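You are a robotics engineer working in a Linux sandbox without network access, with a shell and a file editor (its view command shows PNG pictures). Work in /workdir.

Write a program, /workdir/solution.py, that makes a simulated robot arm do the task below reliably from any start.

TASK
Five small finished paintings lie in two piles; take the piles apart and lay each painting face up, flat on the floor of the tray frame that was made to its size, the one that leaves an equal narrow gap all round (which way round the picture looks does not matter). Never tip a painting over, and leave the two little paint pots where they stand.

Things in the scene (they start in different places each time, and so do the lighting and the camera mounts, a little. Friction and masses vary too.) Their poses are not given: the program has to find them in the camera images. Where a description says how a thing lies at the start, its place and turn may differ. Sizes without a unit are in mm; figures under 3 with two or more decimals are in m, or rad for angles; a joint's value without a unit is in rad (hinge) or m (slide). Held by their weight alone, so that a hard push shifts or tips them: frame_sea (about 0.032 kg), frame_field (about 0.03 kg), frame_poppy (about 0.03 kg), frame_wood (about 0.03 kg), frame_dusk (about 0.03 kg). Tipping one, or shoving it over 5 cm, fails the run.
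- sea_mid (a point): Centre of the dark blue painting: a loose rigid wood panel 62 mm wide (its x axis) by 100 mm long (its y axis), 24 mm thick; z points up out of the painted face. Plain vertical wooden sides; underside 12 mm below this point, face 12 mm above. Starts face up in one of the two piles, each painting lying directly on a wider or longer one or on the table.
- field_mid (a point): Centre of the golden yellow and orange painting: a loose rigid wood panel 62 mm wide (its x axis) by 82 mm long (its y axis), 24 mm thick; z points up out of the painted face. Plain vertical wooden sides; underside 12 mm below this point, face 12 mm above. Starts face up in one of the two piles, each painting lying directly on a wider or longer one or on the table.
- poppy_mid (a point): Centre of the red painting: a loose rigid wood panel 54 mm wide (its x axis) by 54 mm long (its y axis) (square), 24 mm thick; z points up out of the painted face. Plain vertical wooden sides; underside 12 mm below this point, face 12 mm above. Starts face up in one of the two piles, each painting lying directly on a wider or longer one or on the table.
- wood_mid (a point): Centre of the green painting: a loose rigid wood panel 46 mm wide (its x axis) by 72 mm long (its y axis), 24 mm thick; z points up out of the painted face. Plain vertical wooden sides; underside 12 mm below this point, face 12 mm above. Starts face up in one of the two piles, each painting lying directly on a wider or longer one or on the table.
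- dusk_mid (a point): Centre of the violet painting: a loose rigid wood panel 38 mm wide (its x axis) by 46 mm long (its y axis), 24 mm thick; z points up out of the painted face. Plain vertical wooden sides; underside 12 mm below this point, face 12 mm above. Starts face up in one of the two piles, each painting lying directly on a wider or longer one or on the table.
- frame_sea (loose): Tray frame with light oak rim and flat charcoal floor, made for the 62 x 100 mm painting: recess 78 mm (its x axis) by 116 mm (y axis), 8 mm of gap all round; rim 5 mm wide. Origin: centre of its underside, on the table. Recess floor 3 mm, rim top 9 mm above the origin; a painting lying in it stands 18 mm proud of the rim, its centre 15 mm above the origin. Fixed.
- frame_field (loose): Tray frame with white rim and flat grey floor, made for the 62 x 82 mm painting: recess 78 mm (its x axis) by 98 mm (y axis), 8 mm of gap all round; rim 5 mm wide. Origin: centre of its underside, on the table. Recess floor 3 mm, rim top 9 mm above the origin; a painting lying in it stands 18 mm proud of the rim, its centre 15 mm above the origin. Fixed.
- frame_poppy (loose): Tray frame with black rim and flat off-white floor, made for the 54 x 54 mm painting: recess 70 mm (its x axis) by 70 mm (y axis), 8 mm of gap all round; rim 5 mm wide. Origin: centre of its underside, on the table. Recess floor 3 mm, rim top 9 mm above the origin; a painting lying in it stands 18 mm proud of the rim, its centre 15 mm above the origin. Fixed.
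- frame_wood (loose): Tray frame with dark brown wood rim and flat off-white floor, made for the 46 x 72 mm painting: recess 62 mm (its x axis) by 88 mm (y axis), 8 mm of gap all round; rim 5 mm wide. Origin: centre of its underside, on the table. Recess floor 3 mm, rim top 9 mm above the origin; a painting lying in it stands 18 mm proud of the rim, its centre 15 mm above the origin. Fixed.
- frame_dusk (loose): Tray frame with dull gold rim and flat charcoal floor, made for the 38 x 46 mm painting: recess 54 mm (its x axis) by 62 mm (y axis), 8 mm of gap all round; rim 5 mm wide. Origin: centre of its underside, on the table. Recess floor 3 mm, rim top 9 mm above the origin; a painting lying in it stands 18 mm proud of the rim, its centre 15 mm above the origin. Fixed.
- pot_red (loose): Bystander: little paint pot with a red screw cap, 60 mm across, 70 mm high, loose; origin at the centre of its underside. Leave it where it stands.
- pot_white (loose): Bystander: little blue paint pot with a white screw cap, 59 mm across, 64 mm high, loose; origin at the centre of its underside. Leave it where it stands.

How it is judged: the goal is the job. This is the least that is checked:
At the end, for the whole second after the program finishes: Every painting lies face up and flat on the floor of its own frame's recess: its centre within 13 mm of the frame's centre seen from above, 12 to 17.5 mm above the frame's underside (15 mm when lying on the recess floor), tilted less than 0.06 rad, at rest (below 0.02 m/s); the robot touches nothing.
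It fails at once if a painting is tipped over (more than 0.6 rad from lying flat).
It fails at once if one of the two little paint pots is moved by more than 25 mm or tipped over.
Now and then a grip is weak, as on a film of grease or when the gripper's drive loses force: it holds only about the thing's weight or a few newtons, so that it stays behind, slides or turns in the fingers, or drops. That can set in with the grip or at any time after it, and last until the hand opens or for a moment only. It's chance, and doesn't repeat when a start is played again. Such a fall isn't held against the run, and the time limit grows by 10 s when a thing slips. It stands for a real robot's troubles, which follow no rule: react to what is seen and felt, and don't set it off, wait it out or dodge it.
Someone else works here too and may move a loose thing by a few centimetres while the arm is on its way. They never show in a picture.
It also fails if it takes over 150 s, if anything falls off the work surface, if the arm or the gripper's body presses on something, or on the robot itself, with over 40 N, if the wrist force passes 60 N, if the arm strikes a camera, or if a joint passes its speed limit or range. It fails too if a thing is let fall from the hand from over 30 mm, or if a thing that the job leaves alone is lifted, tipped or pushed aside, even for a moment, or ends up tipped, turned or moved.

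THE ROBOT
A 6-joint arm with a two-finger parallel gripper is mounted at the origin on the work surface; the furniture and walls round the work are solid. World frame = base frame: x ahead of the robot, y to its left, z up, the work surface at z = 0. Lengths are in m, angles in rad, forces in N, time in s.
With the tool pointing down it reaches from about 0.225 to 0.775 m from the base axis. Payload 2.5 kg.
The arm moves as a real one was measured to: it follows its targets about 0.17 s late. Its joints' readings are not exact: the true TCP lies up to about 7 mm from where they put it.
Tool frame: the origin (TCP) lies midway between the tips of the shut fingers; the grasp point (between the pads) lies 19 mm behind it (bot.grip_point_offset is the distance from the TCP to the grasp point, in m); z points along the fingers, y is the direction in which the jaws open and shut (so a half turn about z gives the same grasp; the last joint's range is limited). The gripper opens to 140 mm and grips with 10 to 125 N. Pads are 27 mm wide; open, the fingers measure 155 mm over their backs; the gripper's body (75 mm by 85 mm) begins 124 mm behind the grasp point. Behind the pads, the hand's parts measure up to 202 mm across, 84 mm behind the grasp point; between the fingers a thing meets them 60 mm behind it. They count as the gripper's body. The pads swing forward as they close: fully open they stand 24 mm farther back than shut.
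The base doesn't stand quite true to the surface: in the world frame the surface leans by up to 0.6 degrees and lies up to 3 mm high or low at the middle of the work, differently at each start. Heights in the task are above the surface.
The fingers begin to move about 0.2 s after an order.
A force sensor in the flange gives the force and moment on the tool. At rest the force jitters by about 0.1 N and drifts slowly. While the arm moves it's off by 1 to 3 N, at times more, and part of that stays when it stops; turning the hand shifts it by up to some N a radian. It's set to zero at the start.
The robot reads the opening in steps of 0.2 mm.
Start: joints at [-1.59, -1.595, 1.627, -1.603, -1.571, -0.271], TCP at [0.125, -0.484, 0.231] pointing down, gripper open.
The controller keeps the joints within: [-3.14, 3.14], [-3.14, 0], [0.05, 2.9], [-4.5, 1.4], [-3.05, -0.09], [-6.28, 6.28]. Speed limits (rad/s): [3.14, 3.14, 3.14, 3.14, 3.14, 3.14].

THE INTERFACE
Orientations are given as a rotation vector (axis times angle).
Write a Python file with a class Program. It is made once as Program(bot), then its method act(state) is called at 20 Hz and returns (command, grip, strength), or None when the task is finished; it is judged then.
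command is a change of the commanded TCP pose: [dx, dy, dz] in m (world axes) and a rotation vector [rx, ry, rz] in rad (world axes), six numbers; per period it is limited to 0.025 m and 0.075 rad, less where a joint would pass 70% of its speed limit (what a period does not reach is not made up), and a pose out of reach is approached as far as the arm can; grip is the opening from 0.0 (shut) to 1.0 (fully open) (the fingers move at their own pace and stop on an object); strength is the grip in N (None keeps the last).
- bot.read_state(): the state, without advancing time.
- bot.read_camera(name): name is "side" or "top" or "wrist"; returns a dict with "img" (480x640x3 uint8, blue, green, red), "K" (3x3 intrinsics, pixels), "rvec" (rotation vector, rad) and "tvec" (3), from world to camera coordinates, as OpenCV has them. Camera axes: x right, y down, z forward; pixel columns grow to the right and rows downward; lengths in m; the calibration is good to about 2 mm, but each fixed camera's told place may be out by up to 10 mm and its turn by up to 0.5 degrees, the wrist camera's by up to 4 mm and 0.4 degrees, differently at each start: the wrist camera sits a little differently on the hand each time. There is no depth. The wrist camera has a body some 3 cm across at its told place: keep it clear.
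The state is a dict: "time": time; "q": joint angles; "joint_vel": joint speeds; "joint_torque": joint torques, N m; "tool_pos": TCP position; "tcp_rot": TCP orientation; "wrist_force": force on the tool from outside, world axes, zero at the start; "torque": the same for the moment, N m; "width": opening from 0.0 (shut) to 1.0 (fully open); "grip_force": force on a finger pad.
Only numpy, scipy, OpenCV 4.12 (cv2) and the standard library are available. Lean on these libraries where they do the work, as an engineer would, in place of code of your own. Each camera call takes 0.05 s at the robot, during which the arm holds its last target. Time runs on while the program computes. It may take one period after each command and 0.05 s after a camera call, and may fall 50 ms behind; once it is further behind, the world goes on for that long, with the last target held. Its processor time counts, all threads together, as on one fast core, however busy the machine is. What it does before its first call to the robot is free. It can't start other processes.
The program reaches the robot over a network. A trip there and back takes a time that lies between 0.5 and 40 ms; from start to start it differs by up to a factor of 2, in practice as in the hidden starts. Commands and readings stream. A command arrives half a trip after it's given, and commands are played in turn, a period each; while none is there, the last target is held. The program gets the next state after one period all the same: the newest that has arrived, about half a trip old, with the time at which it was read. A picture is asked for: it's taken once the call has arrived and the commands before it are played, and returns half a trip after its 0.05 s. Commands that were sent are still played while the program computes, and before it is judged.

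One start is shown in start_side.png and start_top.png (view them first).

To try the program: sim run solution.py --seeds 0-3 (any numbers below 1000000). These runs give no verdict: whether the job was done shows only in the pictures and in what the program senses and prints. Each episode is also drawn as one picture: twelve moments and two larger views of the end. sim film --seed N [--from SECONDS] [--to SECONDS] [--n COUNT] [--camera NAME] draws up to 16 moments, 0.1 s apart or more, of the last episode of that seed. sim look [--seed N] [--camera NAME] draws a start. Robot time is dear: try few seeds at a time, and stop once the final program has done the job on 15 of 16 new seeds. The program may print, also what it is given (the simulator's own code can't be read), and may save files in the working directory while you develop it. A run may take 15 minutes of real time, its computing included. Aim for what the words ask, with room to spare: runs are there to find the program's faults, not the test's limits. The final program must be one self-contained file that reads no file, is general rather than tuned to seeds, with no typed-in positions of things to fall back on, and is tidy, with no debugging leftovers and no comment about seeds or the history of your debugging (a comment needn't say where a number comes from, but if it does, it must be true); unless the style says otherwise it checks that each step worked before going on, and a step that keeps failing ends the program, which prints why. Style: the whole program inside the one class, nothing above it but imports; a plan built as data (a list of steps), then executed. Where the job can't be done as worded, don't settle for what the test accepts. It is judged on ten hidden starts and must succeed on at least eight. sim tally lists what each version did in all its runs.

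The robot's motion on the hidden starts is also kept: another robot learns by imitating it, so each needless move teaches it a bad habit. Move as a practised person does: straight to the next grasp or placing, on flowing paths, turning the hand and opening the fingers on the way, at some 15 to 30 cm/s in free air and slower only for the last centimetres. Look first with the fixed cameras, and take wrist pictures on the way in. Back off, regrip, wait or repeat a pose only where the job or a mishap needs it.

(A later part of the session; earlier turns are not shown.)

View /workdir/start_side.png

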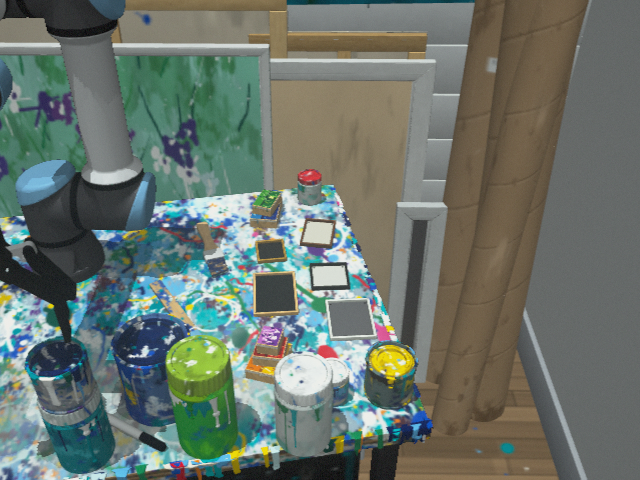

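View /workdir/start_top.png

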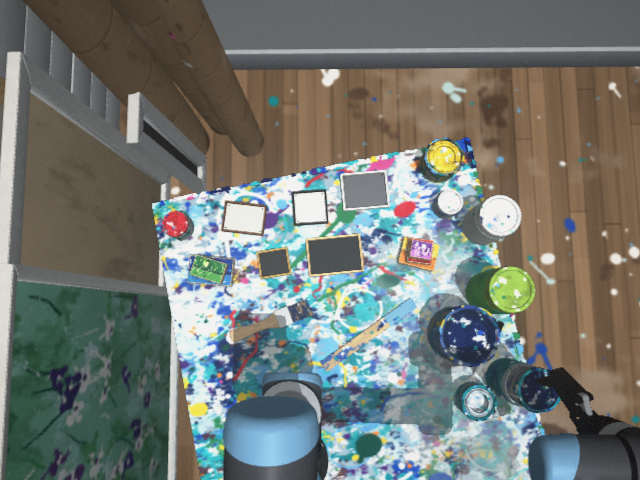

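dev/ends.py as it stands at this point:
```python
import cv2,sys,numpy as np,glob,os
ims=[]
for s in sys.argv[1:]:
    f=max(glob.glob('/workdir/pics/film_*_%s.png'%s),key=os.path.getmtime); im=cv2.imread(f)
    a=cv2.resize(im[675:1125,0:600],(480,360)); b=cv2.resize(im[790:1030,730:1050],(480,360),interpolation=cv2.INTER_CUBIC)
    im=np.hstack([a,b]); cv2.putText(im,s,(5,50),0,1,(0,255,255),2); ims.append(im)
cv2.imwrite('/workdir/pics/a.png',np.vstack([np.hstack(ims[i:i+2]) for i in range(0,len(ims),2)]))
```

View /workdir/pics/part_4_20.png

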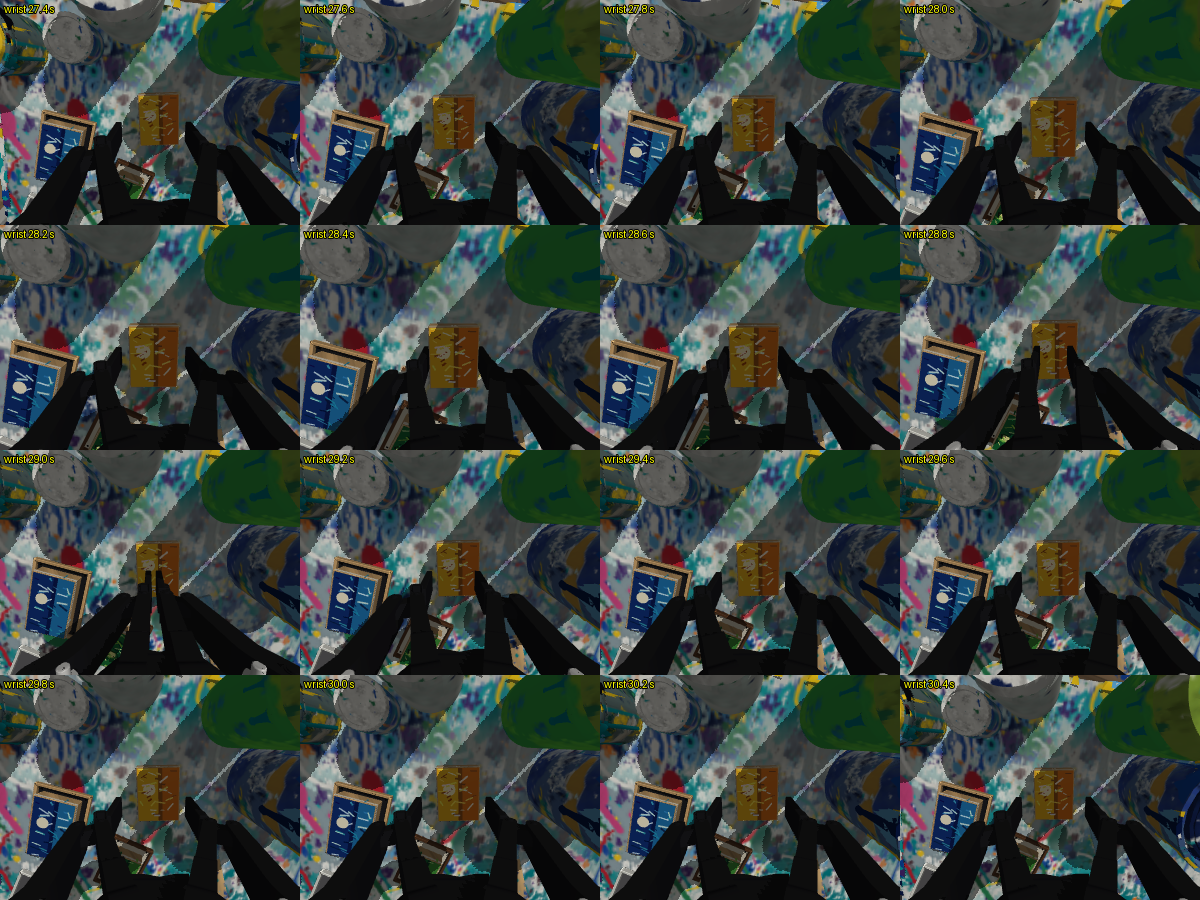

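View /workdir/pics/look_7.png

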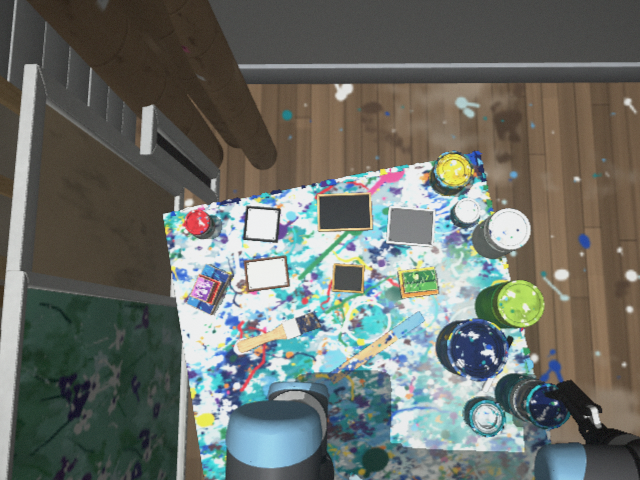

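```bash
cd /workdir && sim run solution.py --seeds 36,69; cp $(ls -t pics/film_*_36.png | head -1) pics/b.png; cp $(ls -t pics/film_*_69.png | head -1) pics/c.png
```

View /workdir/pics/b.png

View /workdir/pics/c.png

```text
seed 36: ran (32.69 s, 2.74 s of it while the program computed)
  peaks (forces smoothed over 0.04 s; joint_speed as a share of its limit): {'wrist_N': 21.15, 'joint_speed': 0.25}
  printed:
    Piles, from the top: [['dusk', 'poppy', 'field'], ['wood', 'sea']] Order: ['wood', 'dusk', 'poppy', 'sea', 'field']
    8.5 s: wood is in its frame, narrowest gap 7.8 mm.
    13.7 s: dusk is in its frame, narrowest gap 7.5 mm.
    19.5 s: poppy is in its frame, narrowest gap 7.6 mm.
    25.2 s: sea is in its frame, narrowest gap 7.5 mm.
    30.3 s: field is in its frame, narrowest gap 7.5 mm.
    All five paintings lie in their frames.
seed 69: ran (39.43 s, 1.92 s of it while the program computed)
  peaks (forces smoothed over 0.04 s; joint_speed as a share of its limit): {'wrist_N': 15.76, 'joint_speed': 0.49}; upsets: ['frame_sea was moved 24 mm at 6.8 s']
  printed:
    Piles, from the top: [['dusk', 'poppy', 'sea'], ['wood', 'field']] Order: ['wood', 'dusk', 'poppy', 'field', 'sea']
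    9.4 s: wood is in its frame, narrowest gap 7.3 mm.
    16.4 s: dusk is in its frame, narrowest gap 6.7 mm.
    23.2 s: poppy is in its frame, narrowest gap 7.7 mm.
    30.3 s: field is in its frame, narrowest gap 7.8 mm.
    37.1 s: sea is in its frame, narrowest gap 7.5 mm.
    All five paintings lie in their frames.
seed 36 drawn, picture: /workdir/pics/film_116_36.png
seed 69 drawn, picture: /workdir/pics/film_116_69.png
2 run
```

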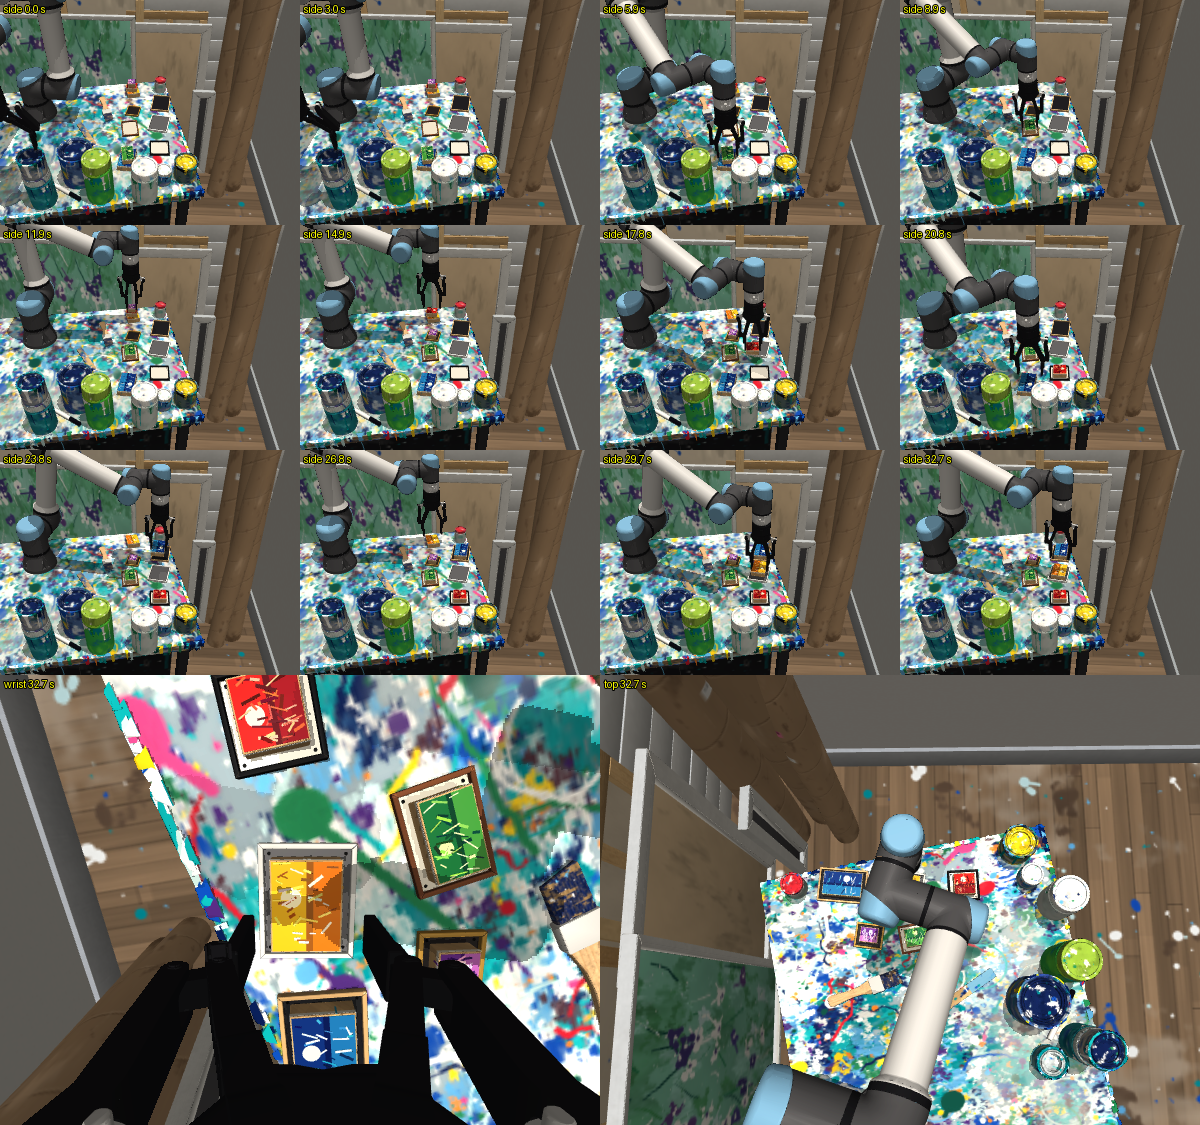

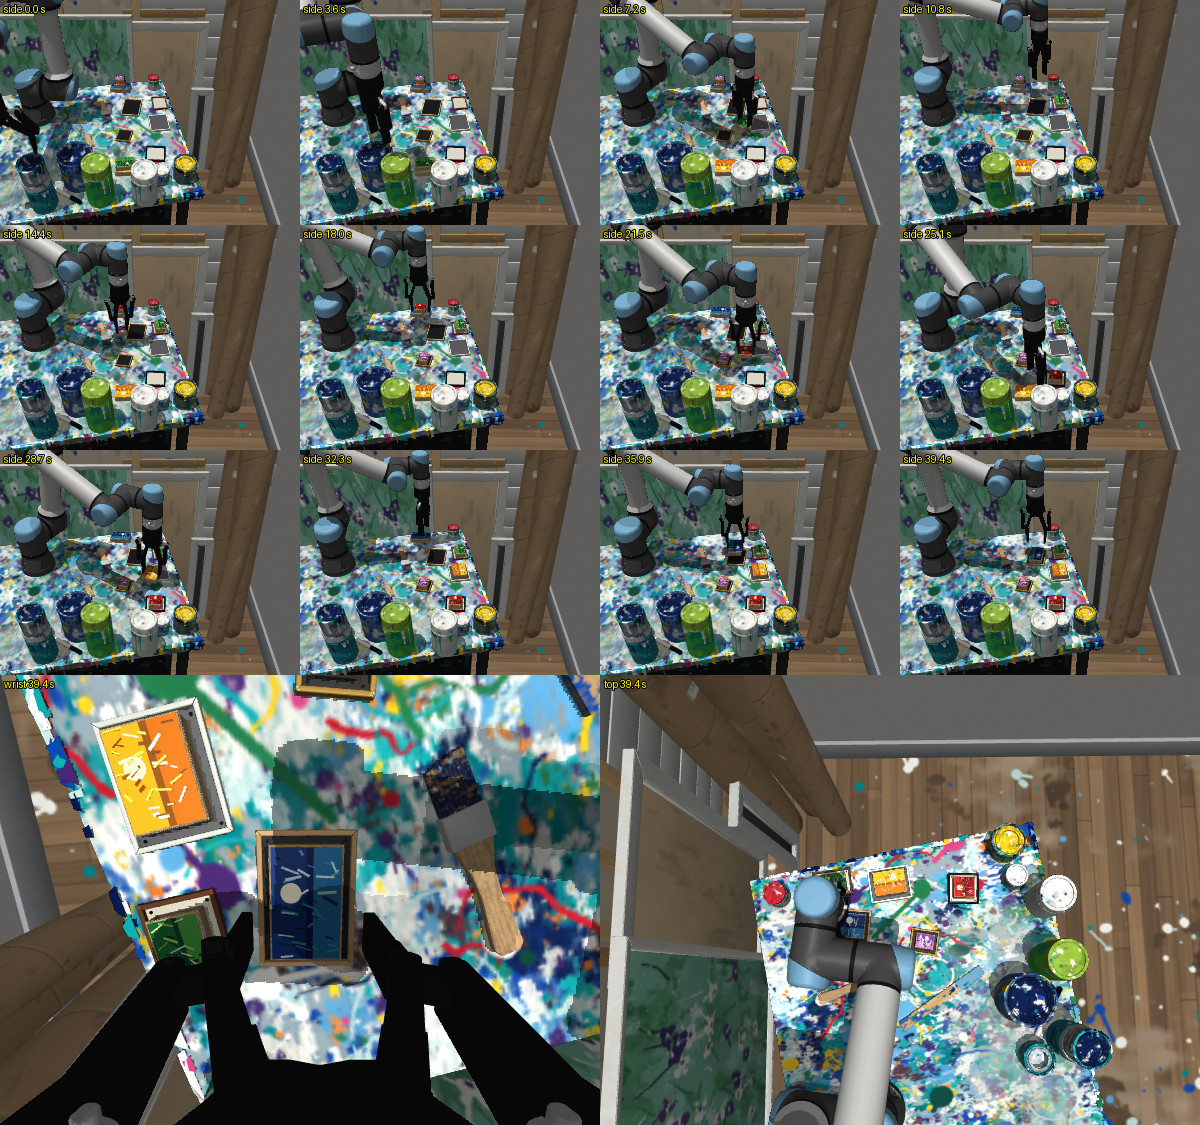

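```bash
cd /workdir && sim run solution.py --seeds 39; cp $(ls -t pics/film_*_39.png | head -1) pics/b.png
```

View /workdir/pics/b.png

```text
seed 39: ran (31.96 s, 0.76 s of it while the program computed)
  peaks (forces smoothed over 0.04 s; joint_speed as a share of its limit): {'wrist_N': 20.98, 'joint_speed': 0.26}
  printed:
    Piles, from the top: [['dusk', 'wood', 'sea'], ['poppy', 'field']] Order: ['poppy', 'field', 'dusk', 'wood', 'sea']
    7.8 s: poppy is in its frame, narrowest gap 7.2 mm.
    12.5 s: field is in its frame, narrowest gap 6.8 mm.
    18.8 s: dusk is in its frame, narrowest gap 7.8 mm.
    24.4 s: wood is in its frame, narrowest gap 7.8 mm.
    29.6 s: sea is in its frame, narrowest gap 7.6 mm.
    All five paintings lie in their frames.
seed 39 drawn, picture: /workdir/pics/film_117_39.png
1 run
```

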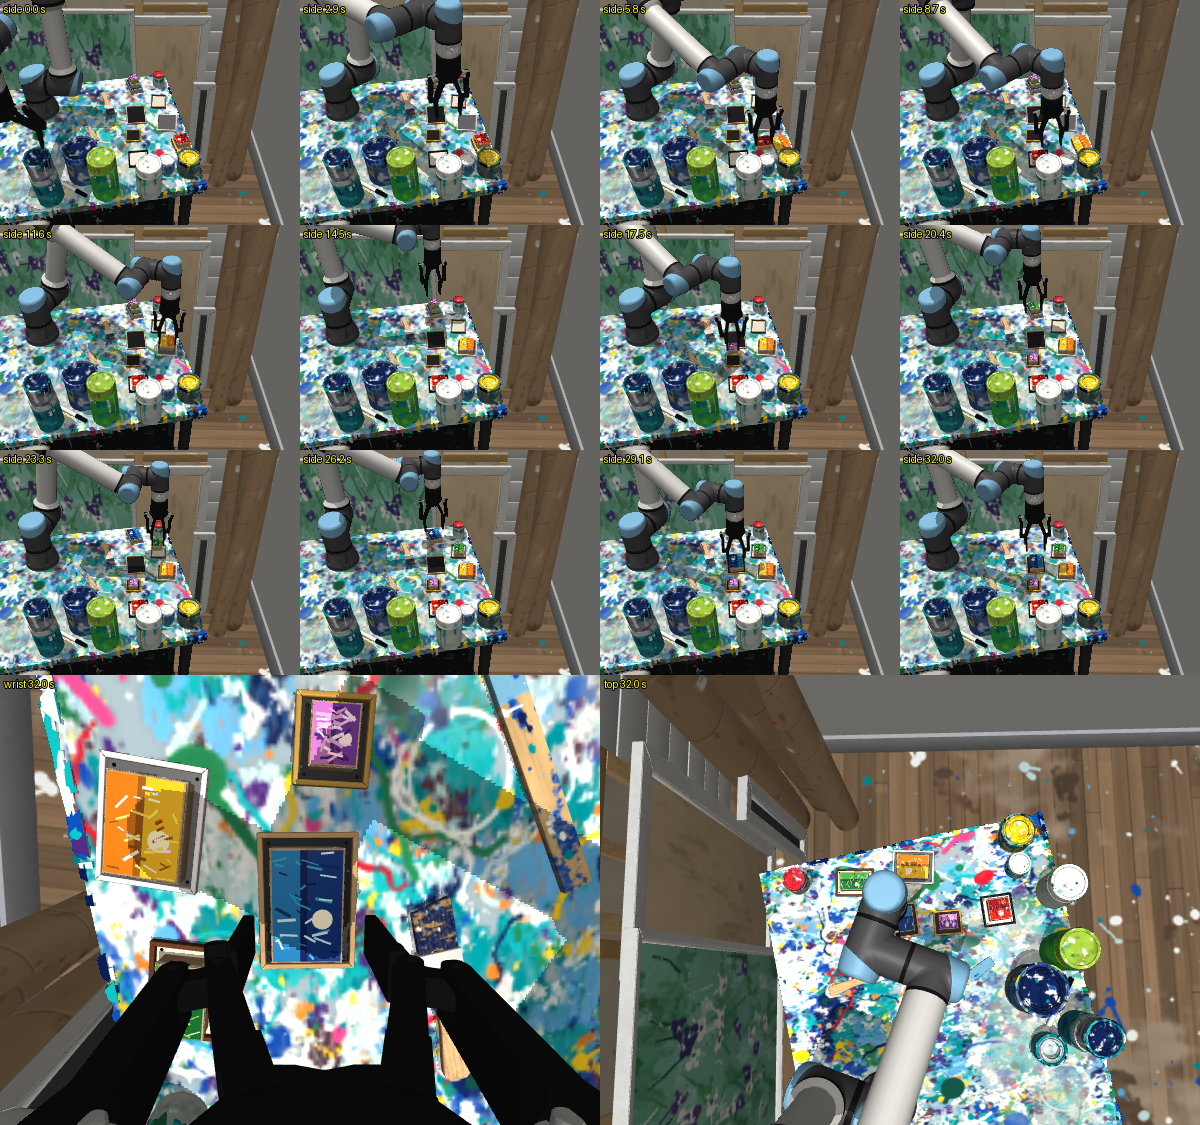

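```bash
cd /workdir && md5sum solution.py; sim run solution.py --seeds 200-203 | grep -v drawn; sim run solution.py --seeds 204-207 | grep -v drawn; python3 dev/ends.py 200 201 202 203 204 205 206 207
```

View /workdir/pics/a.png

```text
02ee11a0ed62c37ab736893e231dca4a  solution.py
seed 200: ran (36.23 s, 1.44 s of it while the program computed)
  peaks (forces smoothed over 0.04 s; joint_speed as a share of its limit): {'wrist_N': 16.97, 'joint_speed': 0.48}
  printed:
    Piles, from the top: [['dusk', 'poppy', 'sea'], ['wood', 'field']] Order: ['wood', 'dusk', 'field', 'poppy', 'sea']
    8.7 s: wood is in its frame, narrowest gap 7.6 mm.
    15.9 s: dusk is in its frame, narrowest gap 7.8 mm.
    20.5 s: field is in its frame, narrowest gap 7.6 mm.
    27.0 s: poppy is in its frame, narrowest gap 7.2 mm.
    33.8 s: sea is in its frame, narrowest gap 7.2 mm.
    All five paintings lie in their frames.
seed 201: ran (31.07 s, 1.32 s of it while the program computed)
  peaks (forces smoothed over 0.04 s; joint_speed as a share of its limit): {'wrist_N': 23.4, 'joint_speed': 0.28}
  printed:
    Piles, from the top: [['dusk', 'poppy', 'field'], ['wood', 'sea']] Order: ['dusk', 'wood', 'sea', 'poppy', 'field']
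    7.6 s: dusk is in its frame, narrowest gap 7.5 mm.
    12.8 s: wood is in its frame, narrowest gap 7.7 mm.
    18.8 s: sea is in its frame, narrowest gap 7.6 mm.
    23.5 s: poppy is in its frame, narrowest gap 7.8 mm.
    28.7 s: field is in its frame, narrowest gap 7.4 mm.
    All five paintings lie in their frames.
seed 202: ran (33.57 s, 1.93 s of it while the program computed)
  peaks (forces smoothed over 0.04 s; joint_speed as a share of its limit): {'wrist_N': 20.72, 'joint_speed': 0.24}
  printed:
    Piles, from the top: [['dusk', 'wood', 'sea'], ['poppy', 'field']] Order: ['poppy', 'dusk', 'wood', 'field', 'sea']
    8.8 s: poppy is in its frame, narrowest gap 7.7 mm.
    14.1 s: dusk is in its frame, narrowest gap 7.5 mm.
    20.5 s: wood is in its frame, narrowest gap 7.3 mm.
    25.4 s: field is in its frame, narrowest gap 7.9 mm.
    31.2 s: sea is in its frame, narrowest gap 7.7 mm.
    All five paintings lie in their frames.
seed 203: ran (33.82 s, 1.59 s of it while the program computed)
  peaks (forces smoothed over 0.04 s; joint_speed as a share of its limit): {'wrist_N': 27.27, 'joint_speed': 0.46}; upsets: ['frame_sea was moved 23 mm at 6.4 s']
  printed:
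    Piles, from the top: [['dusk', 'poppy', 'sea'], ['wood', 'field']] Order: ['wood', 'dusk', 'poppy', 'field', 'sea']
    8.2 s: wood is in its frame, narrowest gap 7.8 mm.
    13.9 s: dusk is in its frame, narrowest gap 7.8 mm.
    20.6 s: poppy is in its frame, narrowest gap 7.6 mm.
    25.6 s: field is in its frame, narrowest gap 6.9 mm.
    31.4 s: sea is in its frame, narrowest gap 7.1 mm.
    All five paintings lie in their frames.
4 run
seed 204: ran (32.72 s, 1.18 s of it while the program computed)
  peaks (forces smoothed over 0.04 s; joint_speed as a share of its limit): {'wrist_N': 16.99, 'joint_speed': 0.32}
  printed:
    Piles, from the top: [['dusk', 'poppy', 'field'], ['wood', 'sea']] Order: ['wood', 'dusk', 'poppy', 'sea', 'field']
    8.0 s: wood is in its frame, narrowest gap 7.1 mm.
    13.3 s: dusk is in its frame, narrowest gap 7.5 mm.
    19.8 s: poppy is in its frame, narrowest gap 7.3 mm.
    25.1 s: sea is in its frame, narrowest gap 7.8 mm.
    30.3 s: field is in its frame, narrowest gap 6.4 mm.
    All five paintings lie in their frames.
seed 205: ran (32.12 s, 0.87 s of it while the program computed)
  peaks (forces smoothed over 0.04 s; joint_speed as a share of its limit): {'wrist_N': 20.71, 'joint_speed': 0.4}; upsets: ['frame_sea was moved 21 mm at 5.5 s']
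  printed:
    Piles, from the top: [['dusk', 'poppy', 'field'], ['wood', 'sea']] Order: ['wood', 'dusk', 'sea', 'poppy', 'field']
    7.0 s: wood is in its frame, narrowest gap 7.6 mm.
    13.4 s: dusk is in its frame, narrowest gap 7.6 mm.
    19.4 s: sea is in its frame, narrowest gap 7.7 mm.
    24.1 s: poppy is in its frame, narrowest gap 7.9 mm.
    29.7 s: field is in its frame, narrowest gap 6.5 mm.
    All five paintings lie in their frames.
seed 206: ran (34.48 s, 1.97 s of it while the program computed)
  peaks (forces smoothed over 0.04 s; joint_speed as a share of its limit): {'wrist_N': 25.53, 'joint_speed': 0.25}; upsets: ['frame_sea was moved 22 mm at 6.7 s']
  printed:
    Piles, from the top: [['dusk', 'poppy', 'field'], ['wood', 'sea']] Order: ['wood', 'dusk', 'poppy', 'sea', 'field']
    8.4 s: wood is in its frame, narrowest gap 6.6 mm.
    14.4 s: dusk is in its frame, narrowest gap 6.3 mm.
    20.9 s: poppy is in its frame, narrowest gap 7.8 mm.
    26.6 s: sea is in its frame, narrowest gap 7.7 mm.
    32.1 s: field is in its frame, narrowest gap 7.7 mm.
    All five paintings lie in their frames.
seed 207: ran (31.29 s, 1.52 s of it while the program computed)
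  peaks (forces smoothed over 0.04 s; joint_speed as a share of its limit): {'wrist_N': 26.05, 'joint_speed': 0.27}; upsets: ['frame_sea was moved 16 mm at 3.2 s']
  printed:
    Piles, from the top: [['dusk', 'wood', 'sea'], ['poppy', 'field']] Order: ['poppy', 'field', 'dusk', 'wood', 'sea']
    7.0 s: poppy is in its frame, narrowest gap 6.9 mm.
    12.9 s: field is in its frame, narrowest gap 6.3 mm.
    18.2 s: dusk is in its frame, narrowest gap 7.8 mm.
    23.3 s: wood is in its frame, narrowest gap 7.7 mm.
    28.9 s: sea is in its frame, narrowest gap 7.9 mm.
    All five paintings lie in their frames.
4 run
```

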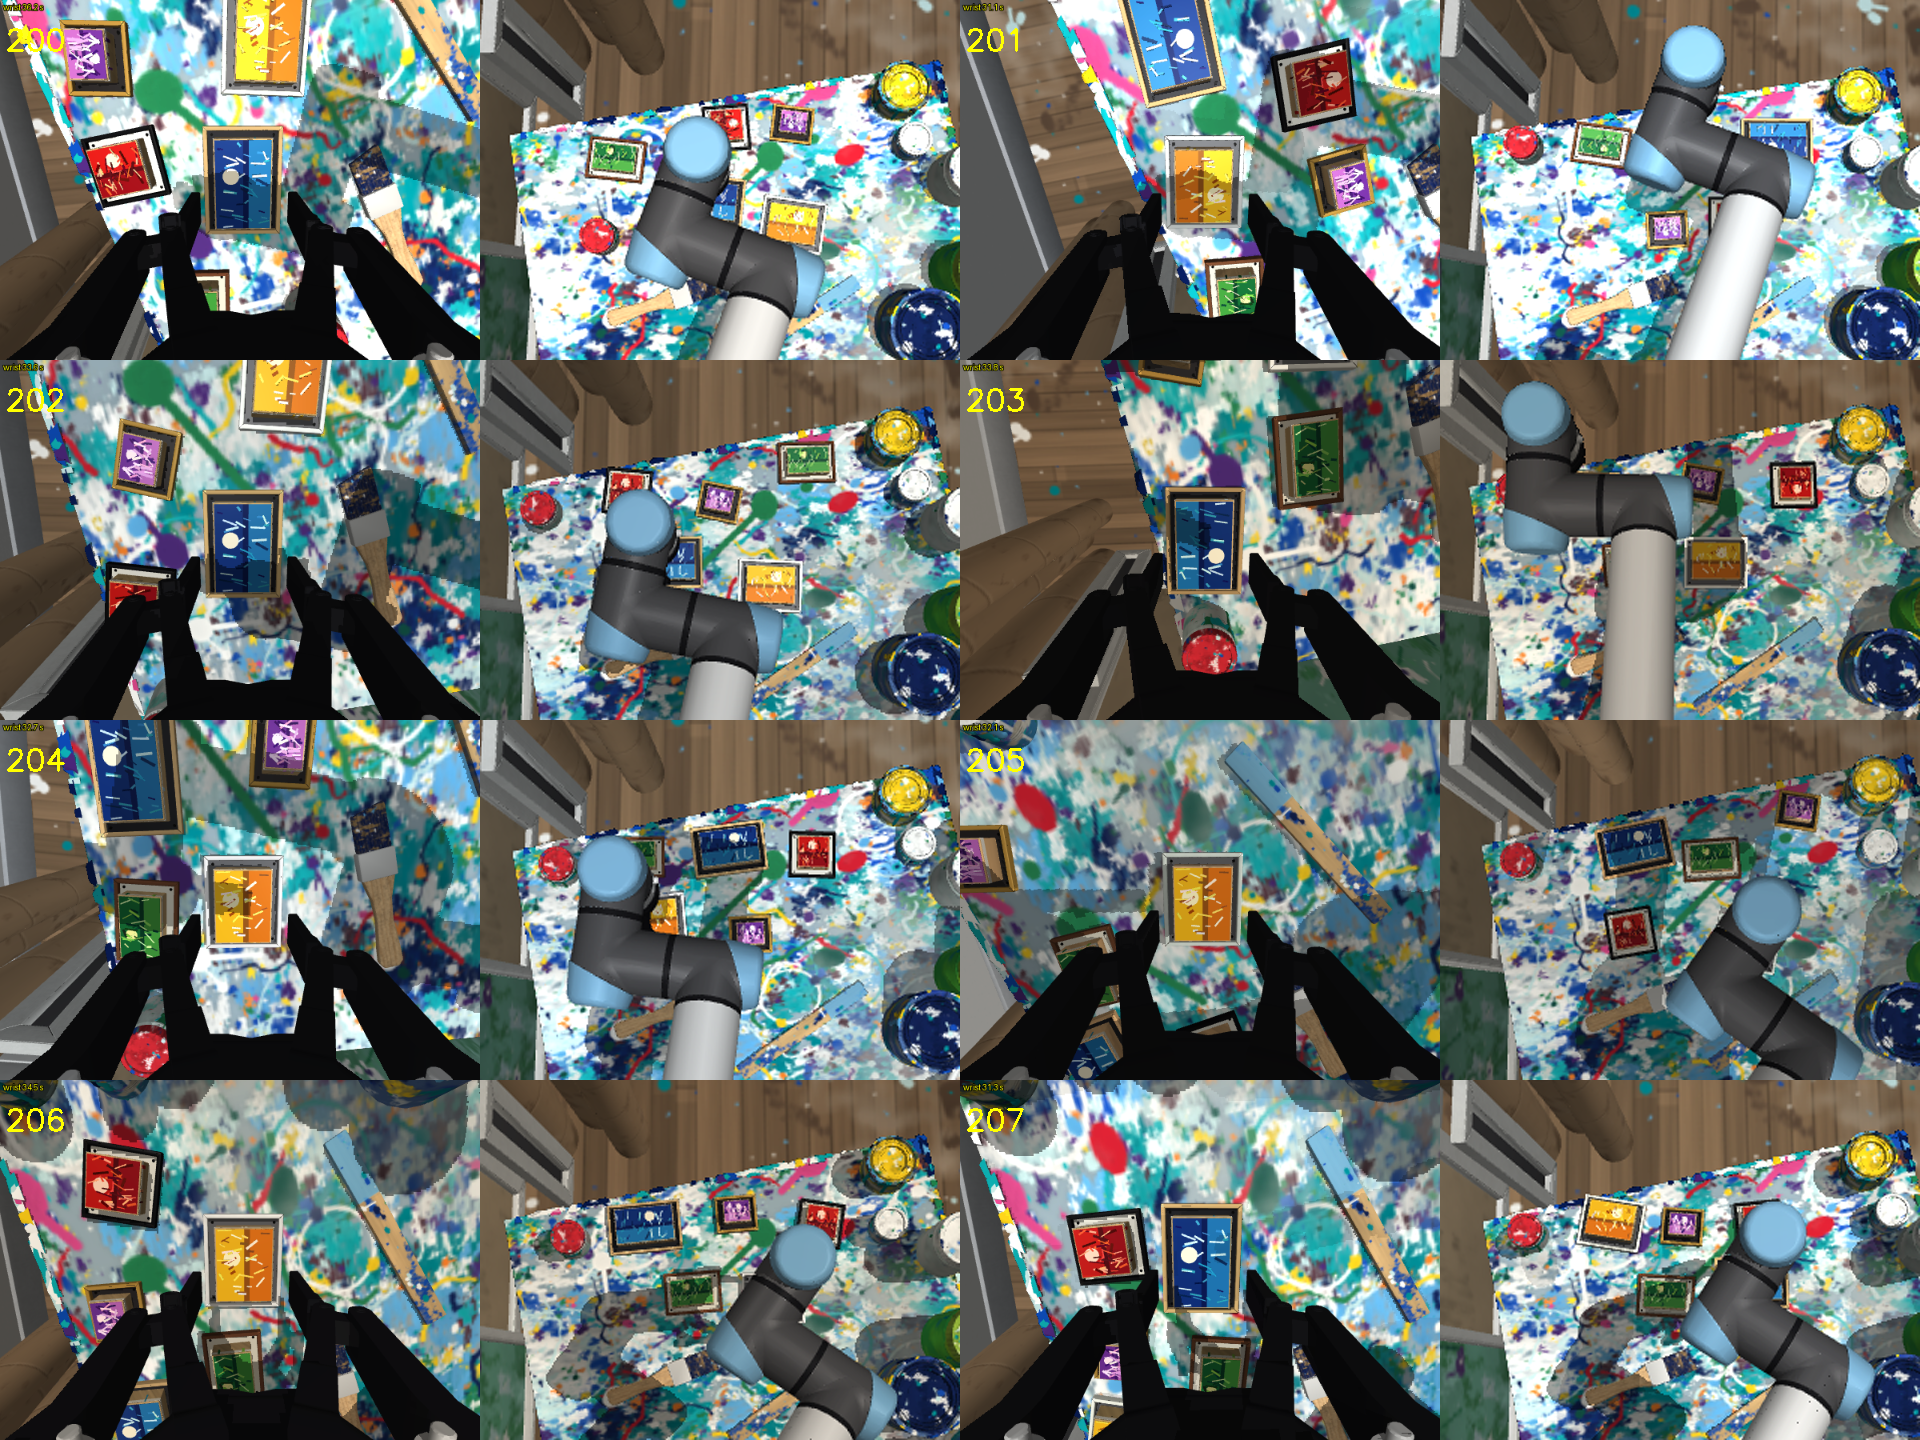

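```bash
cd /workdir && sim run solution.py --seeds 208-211 | grep -v drawn; sim run solution.py --seeds 212-215 | grep -v drawn; python3 dev/ends.py 208 209 210 211 212 213 214 215
```

View /workdir/pics/a.png

```text
seed 208: ran (38.07 s, 2.32 s of it while the program computed)
  peaks (forces smoothed over 0.04 s; joint_speed as a share of its limit): {'wrist_N': 22.83, 'joint_speed': 0.29}
  printed:
    Piles, from the top: [['dusk', 'wood', 'sea'], ['poppy', 'field']] Order: ['poppy', 'field', 'dusk', 'wood', 'sea']
    7.2 s: poppy is in its frame, narrowest gap 7.4 mm.
    11.9 s: check field: the narrowest gap is 0.0 mm; trying again.
    18.5 s: field is in its frame, narrowest gap 7.5 mm.
    25.4 s: dusk is in its frame, narrowest gap 7.6 mm.
    30.8 s: wood is in its frame, narrowest gap 7.8 mm.
    35.7 s: sea is in its frame, narrowest gap 7.4 mm.
    All five paintings lie in their frames.
seed 209: ran (32.8 s, 2.32 s of it while the program computed)
  peaks (forces smoothed over 0.04 s; joint_speed as a share of its limit): {'wrist_N': 25.83, 'joint_speed': 0.41}
  printed:
    Piles, from the top: [['dusk', 'wood', 'field'], ['poppy', 'sea']] Order: ['dusk', 'wood', 'field', 'poppy', 'sea']
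    8.7 s: dusk is in its frame, narrowest gap 7.2 mm.
    14.0 s: wood is in its frame, narrowest gap 7.5 mm.
    19.7 s: field is in its frame, narrowest gap 7.1 mm.
    24.4 s: poppy is in its frame, narrowest gap 7.9 mm.
    30.4 s: sea is in its frame, narrowest gap 7.0 mm.
    All five paintings lie in their frames.
seed 210: ran (31.2 s, 1.66 s of it while the program computed)
  peaks (forces smoothed over 0.04 s; joint_speed as a share of its limit): {'wrist_N': 22.08, 'joint_speed': 0.34}; upsets: ['frame_sea was moved 23 mm at 3.8 s']
  printed:
    Piles, from the top: [['dusk', 'wood', 'field'], ['poppy', 'sea']] Order: ['dusk', 'wood', 'field', 'poppy', 'sea']
    7.7 s: dusk is in its frame, narrowest gap 7.1 mm.
    12.8 s: wood is in its frame, narrowest gap 7.2 mm.
    18.0 s: field is in its frame, narrowest gap 7.4 mm.
    23.1 s: poppy is in its frame, narrowest gap 7.1 mm.
    28.8 s: sea is in its frame, narrowest gap 6.8 mm.
    All five paintings lie in their frames.
seed 211: ran (32.66 s, 1.84 s of it while the program computed)
  peaks (forces smoothed over 0.04 s; joint_speed as a share of its limit): {'wrist_N': 23.26, 'joint_speed': 0.26}; upsets: ['frame_sea was moved 22 mm at 4.1 s']
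  printed:
    Piles, from the top: [['dusk', 'wood', 'field'], ['poppy', 'sea']] Order: ['poppy', 'dusk', 'sea', 'wood', 'field']
    8.7 s: poppy is in its frame, narrowest gap 7.4 mm.
    14.3 s: dusk is in its frame, narrowest gap 7.4 mm.
    19.2 s: sea is in its frame, narrowest gap 7.5 mm.
    25.0 s: wood is in its frame, narrowest gap 7.6 mm.
    30.2 s: field is in its frame, narrowest gap 7.9 mm.
    All five paintings lie in their frames.
4 run
seed 212: ran (35.63 s, 1.78 s of it while the program computed)
  peaks (forces smoothed over 0.04 s; joint_speed as a share of its limit): {'wrist_N': 16.97, 'joint_speed': 0.48}
  printed:
    Piles, from the top: [['dusk', 'poppy', 'sea'], ['wood', 'field']] Order: ['dusk', 'wood', 'poppy', 'field', 'sea']
    8.6 s: dusk is in its frame, narrowest gap 6.8 mm.
    14.5 s: wood is in its frame, narrowest gap 7.2 mm.
    20.7 s: poppy is in its frame, narrowest gap 7.9 mm.
    26.3 s: field is in its frame, narrowest gap 6.2 mm.
    33.2 s: sea is in its frame, narrowest gap 7.7 mm.
    All five paintings lie in their frames.
seed 213: ran (35.17 s, 1.02 s of it while the program computed)
  peaks (forces smoothed over 0.04 s; joint_speed as a share of its limit): {'wrist_N': 19.99, 'joint_speed': 0.54}
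  printed:
    Piles, from the top: [['dusk', 'poppy', 'sea'], ['wood', 'field']] Order: ['dusk', 'wood', 'poppy', 'sea', 'field']
    7.7 s: dusk is in its frame, narrowest gap 7.5 mm.
    14.7 s: wood is in its frame, narrowest gap 7.8 mm.
    19.2 s: poppy is in its frame, narrowest gap 7.6 mm.
    25.5 s: sea is in its frame, narrowest gap 6.3 mm.
    32.8 s: field is in its frame, narrowest gap 7.1 mm.
    All five paintings lie in their frames.
seed 214: ran (31.76 s, 1.77 s of it while the program computed)
  peaks (forces smoothed over 0.04 s; joint_speed as a share of its limit): {'wrist_N': 20.48, 'joint_speed': 0.35}; upsets: ['frame_sea was moved 24 mm at 5.9 s']
  printed:
    Piles, from the top: [['dusk', 'poppy', 'sea'], ['wood', 'field']] Order: ['wood', 'dusk', 'poppy', 'field', 'sea']
    7.4 s: wood is in its frame, narrowest gap 7.8 mm.
    12.9 s: dusk is in its frame, narrowest gap 7.4 mm.
    18.8 s: poppy is in its frame, narrowest gap 7.6 mm.
    24.0 s: field is in its frame, narrowest gap 7.5 mm.
    29.4 s: sea is in its frame, narrowest gap 7.8 mm.
    All five paintings lie in their frames.
seed 215: ran (32.77 s, 0.98 s of it while the program computed)
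  peaks (forces smoothed over 0.04 s; joint_speed as a share of its limit): {'wrist_N': 20.3, 'joint_speed': 0.46}; upsets: ['frame_sea was moved 25 mm at 2.9 s']
  printed:
    Piles, from the top: [['dusk', 'poppy', 'sea'], ['wood', 'field']] Order: ['wood', 'field', 'dusk', 'poppy', 'sea']
    6.7 s: wood is in its frame, narrowest gap 7.6 mm.
    12.3 s: field is in its frame, narrowest gap 6.6 mm.
    19.0 s: dusk is in its frame, narrowest gap 7.4 mm.
    23.9 s: poppy is in its frame, narrowest gap 7.8 mm.
    30.4 s: sea is in its frame, narrowest gap 7.8 mm.
    All five paintings lie in their frames.
4 run
```

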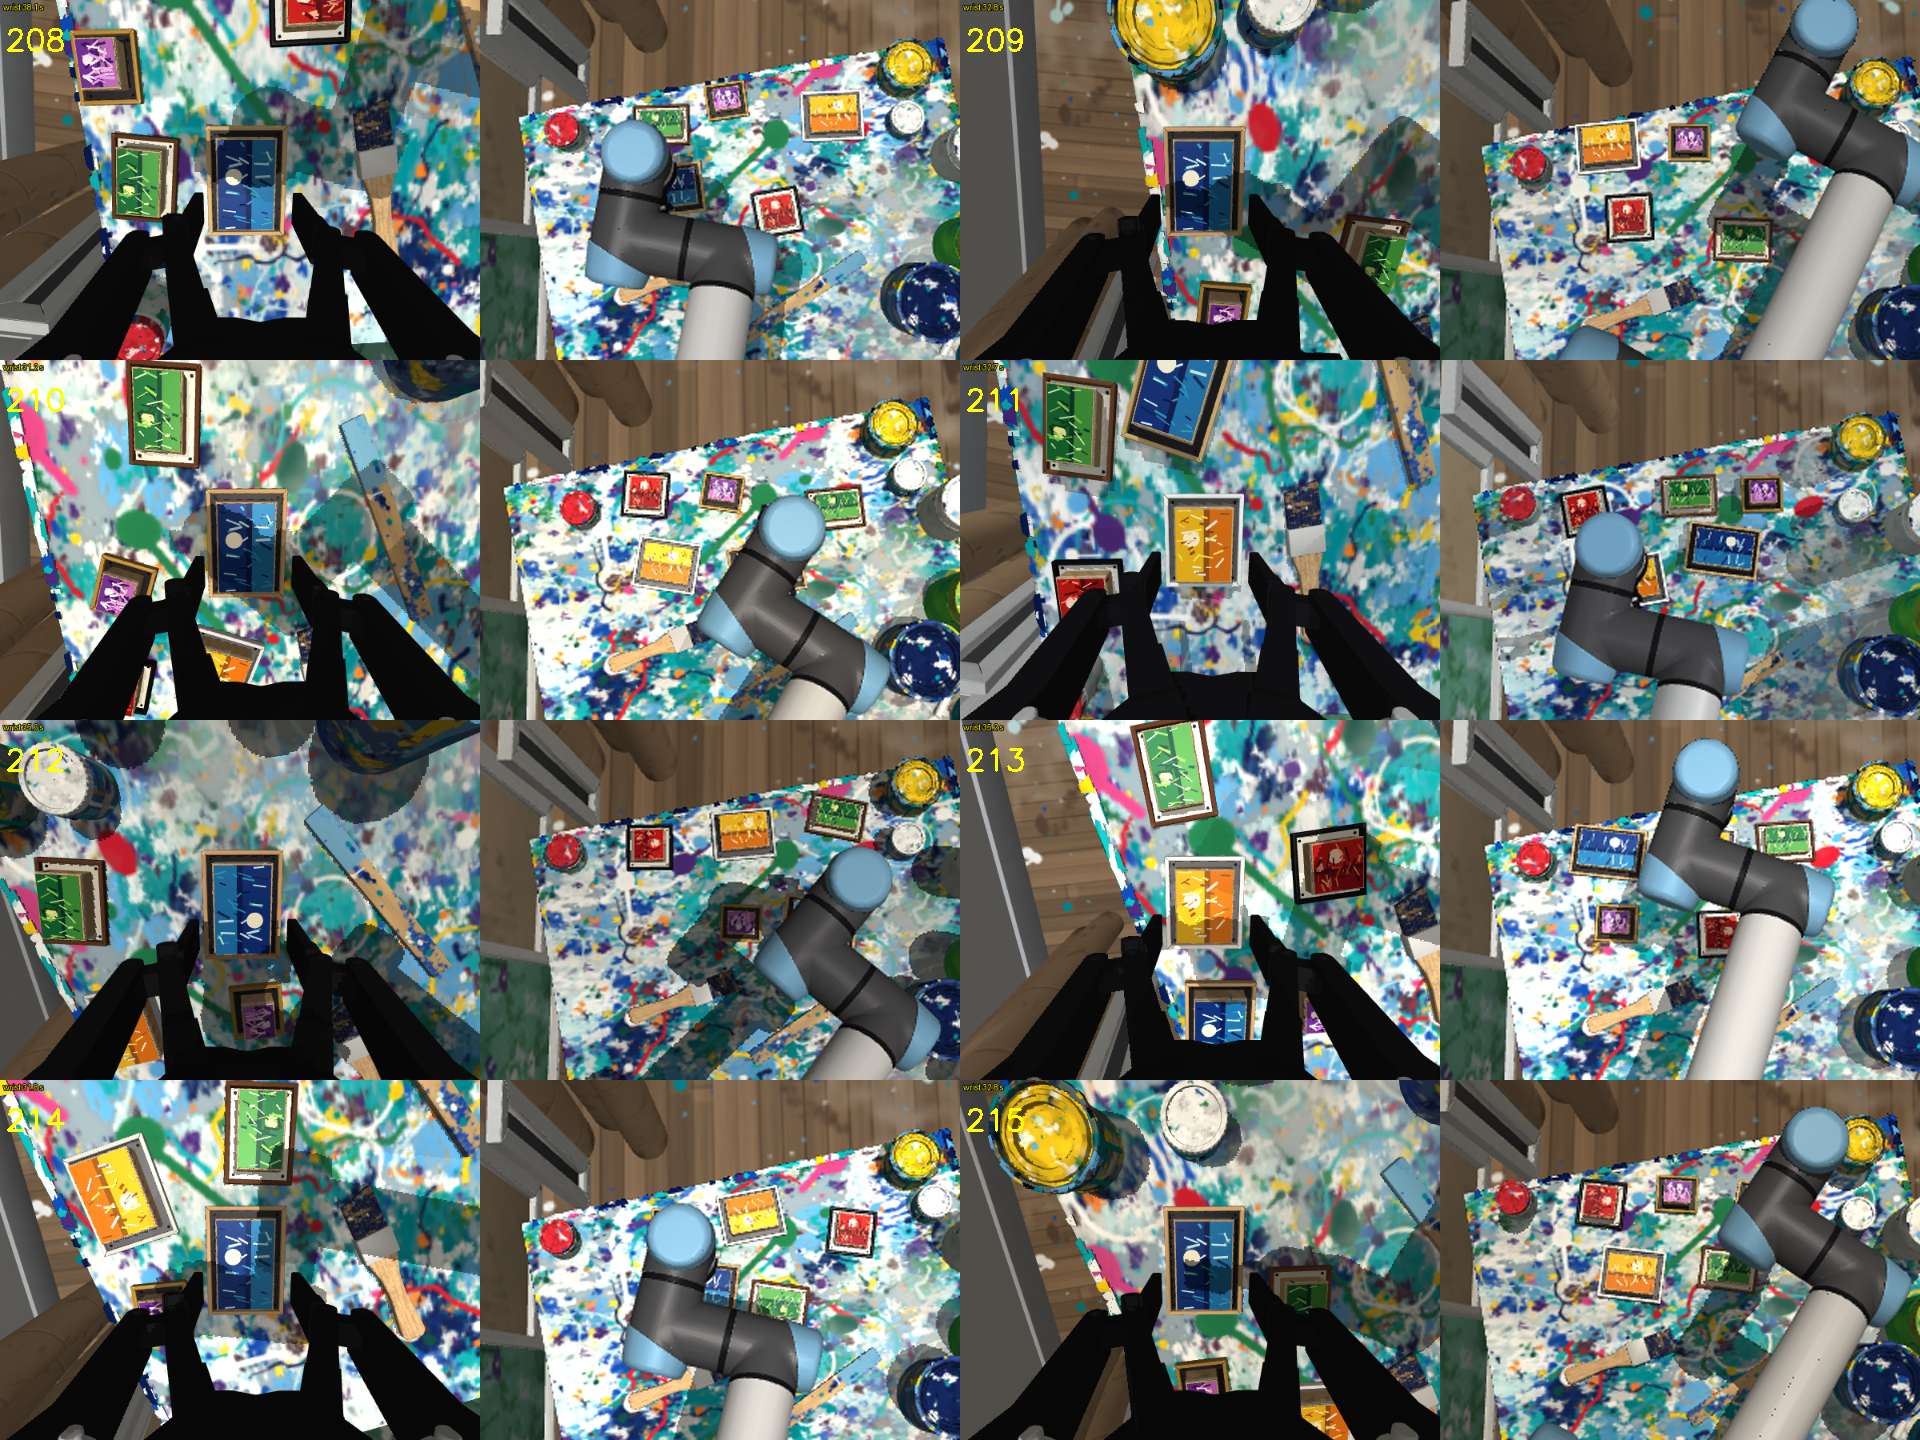

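```bash
cd /workdir && sim film --seed 208 --from 9.4 --to 17 --n 16 --camera wrist; cp $(ls -t pics/part_*_208.png | head -1) pics/b.png; sim tally | tail -3; md5sum solution.py; python3 -m pyflakes solution.py 2>&1 | head; grep -n "seed\|open(\|pickle" solution.py
```

View /workdir/pics/b.png

```text
picture: /workdir/pics/part_5_208.png
version 10, solution.py: 4 runs, on seeds 100-103; peak wrist force 25 N, highest fall 0 mm, largest shift of a thing to be left alone 0 mm
version 11, solution.py: 8 runs, on seeds 104-111; peak wrist force 33 N, highest fall 0 mm, largest shift of a thing to be left alone 0 mm
version 12, solution.py as it stands: 23 runs, on seeds 20,33,36-37,39,62,69,200-215; peak wrist force 27 N, highest fall 0 mm, largest shift of a thing to be left alone 0 mm
02ee11a0ed62c37ab736893e231dca4a  solution.py
```

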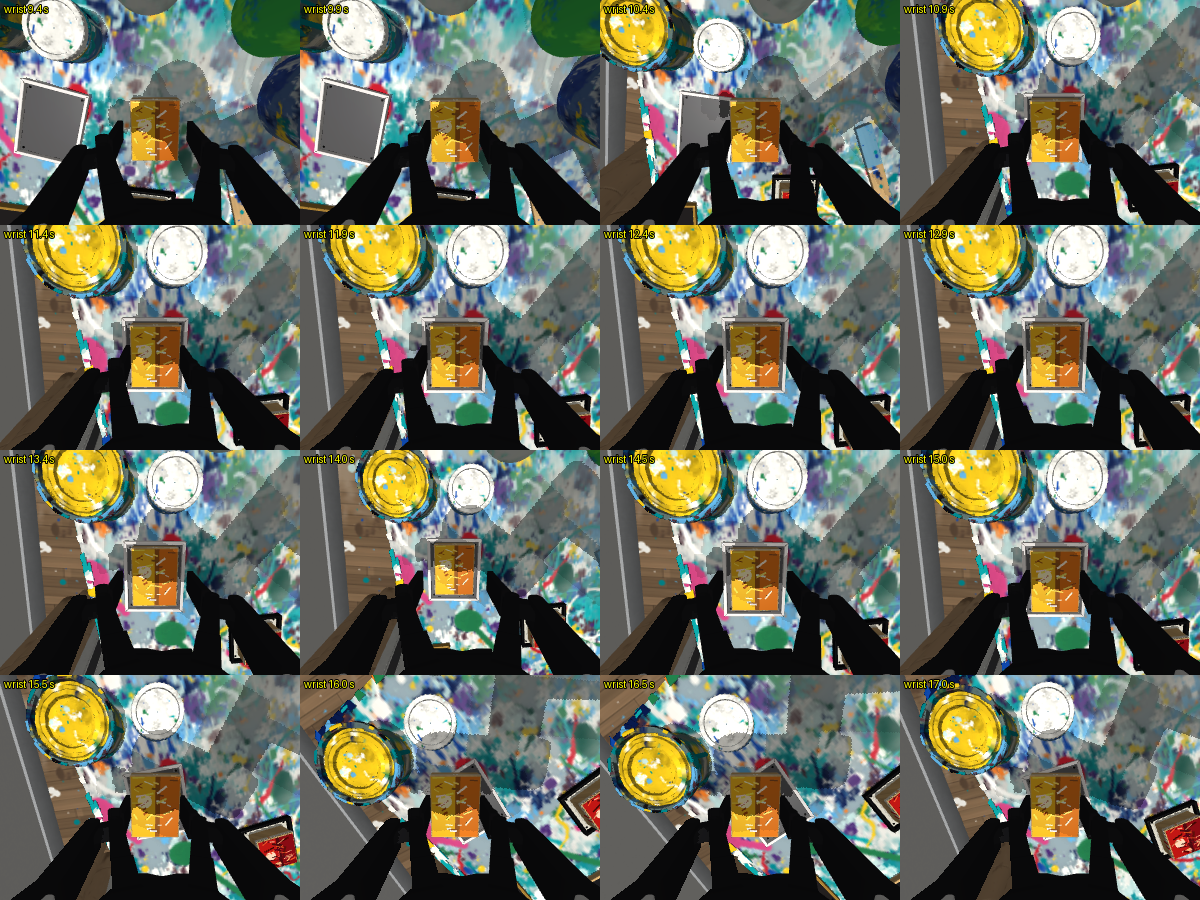

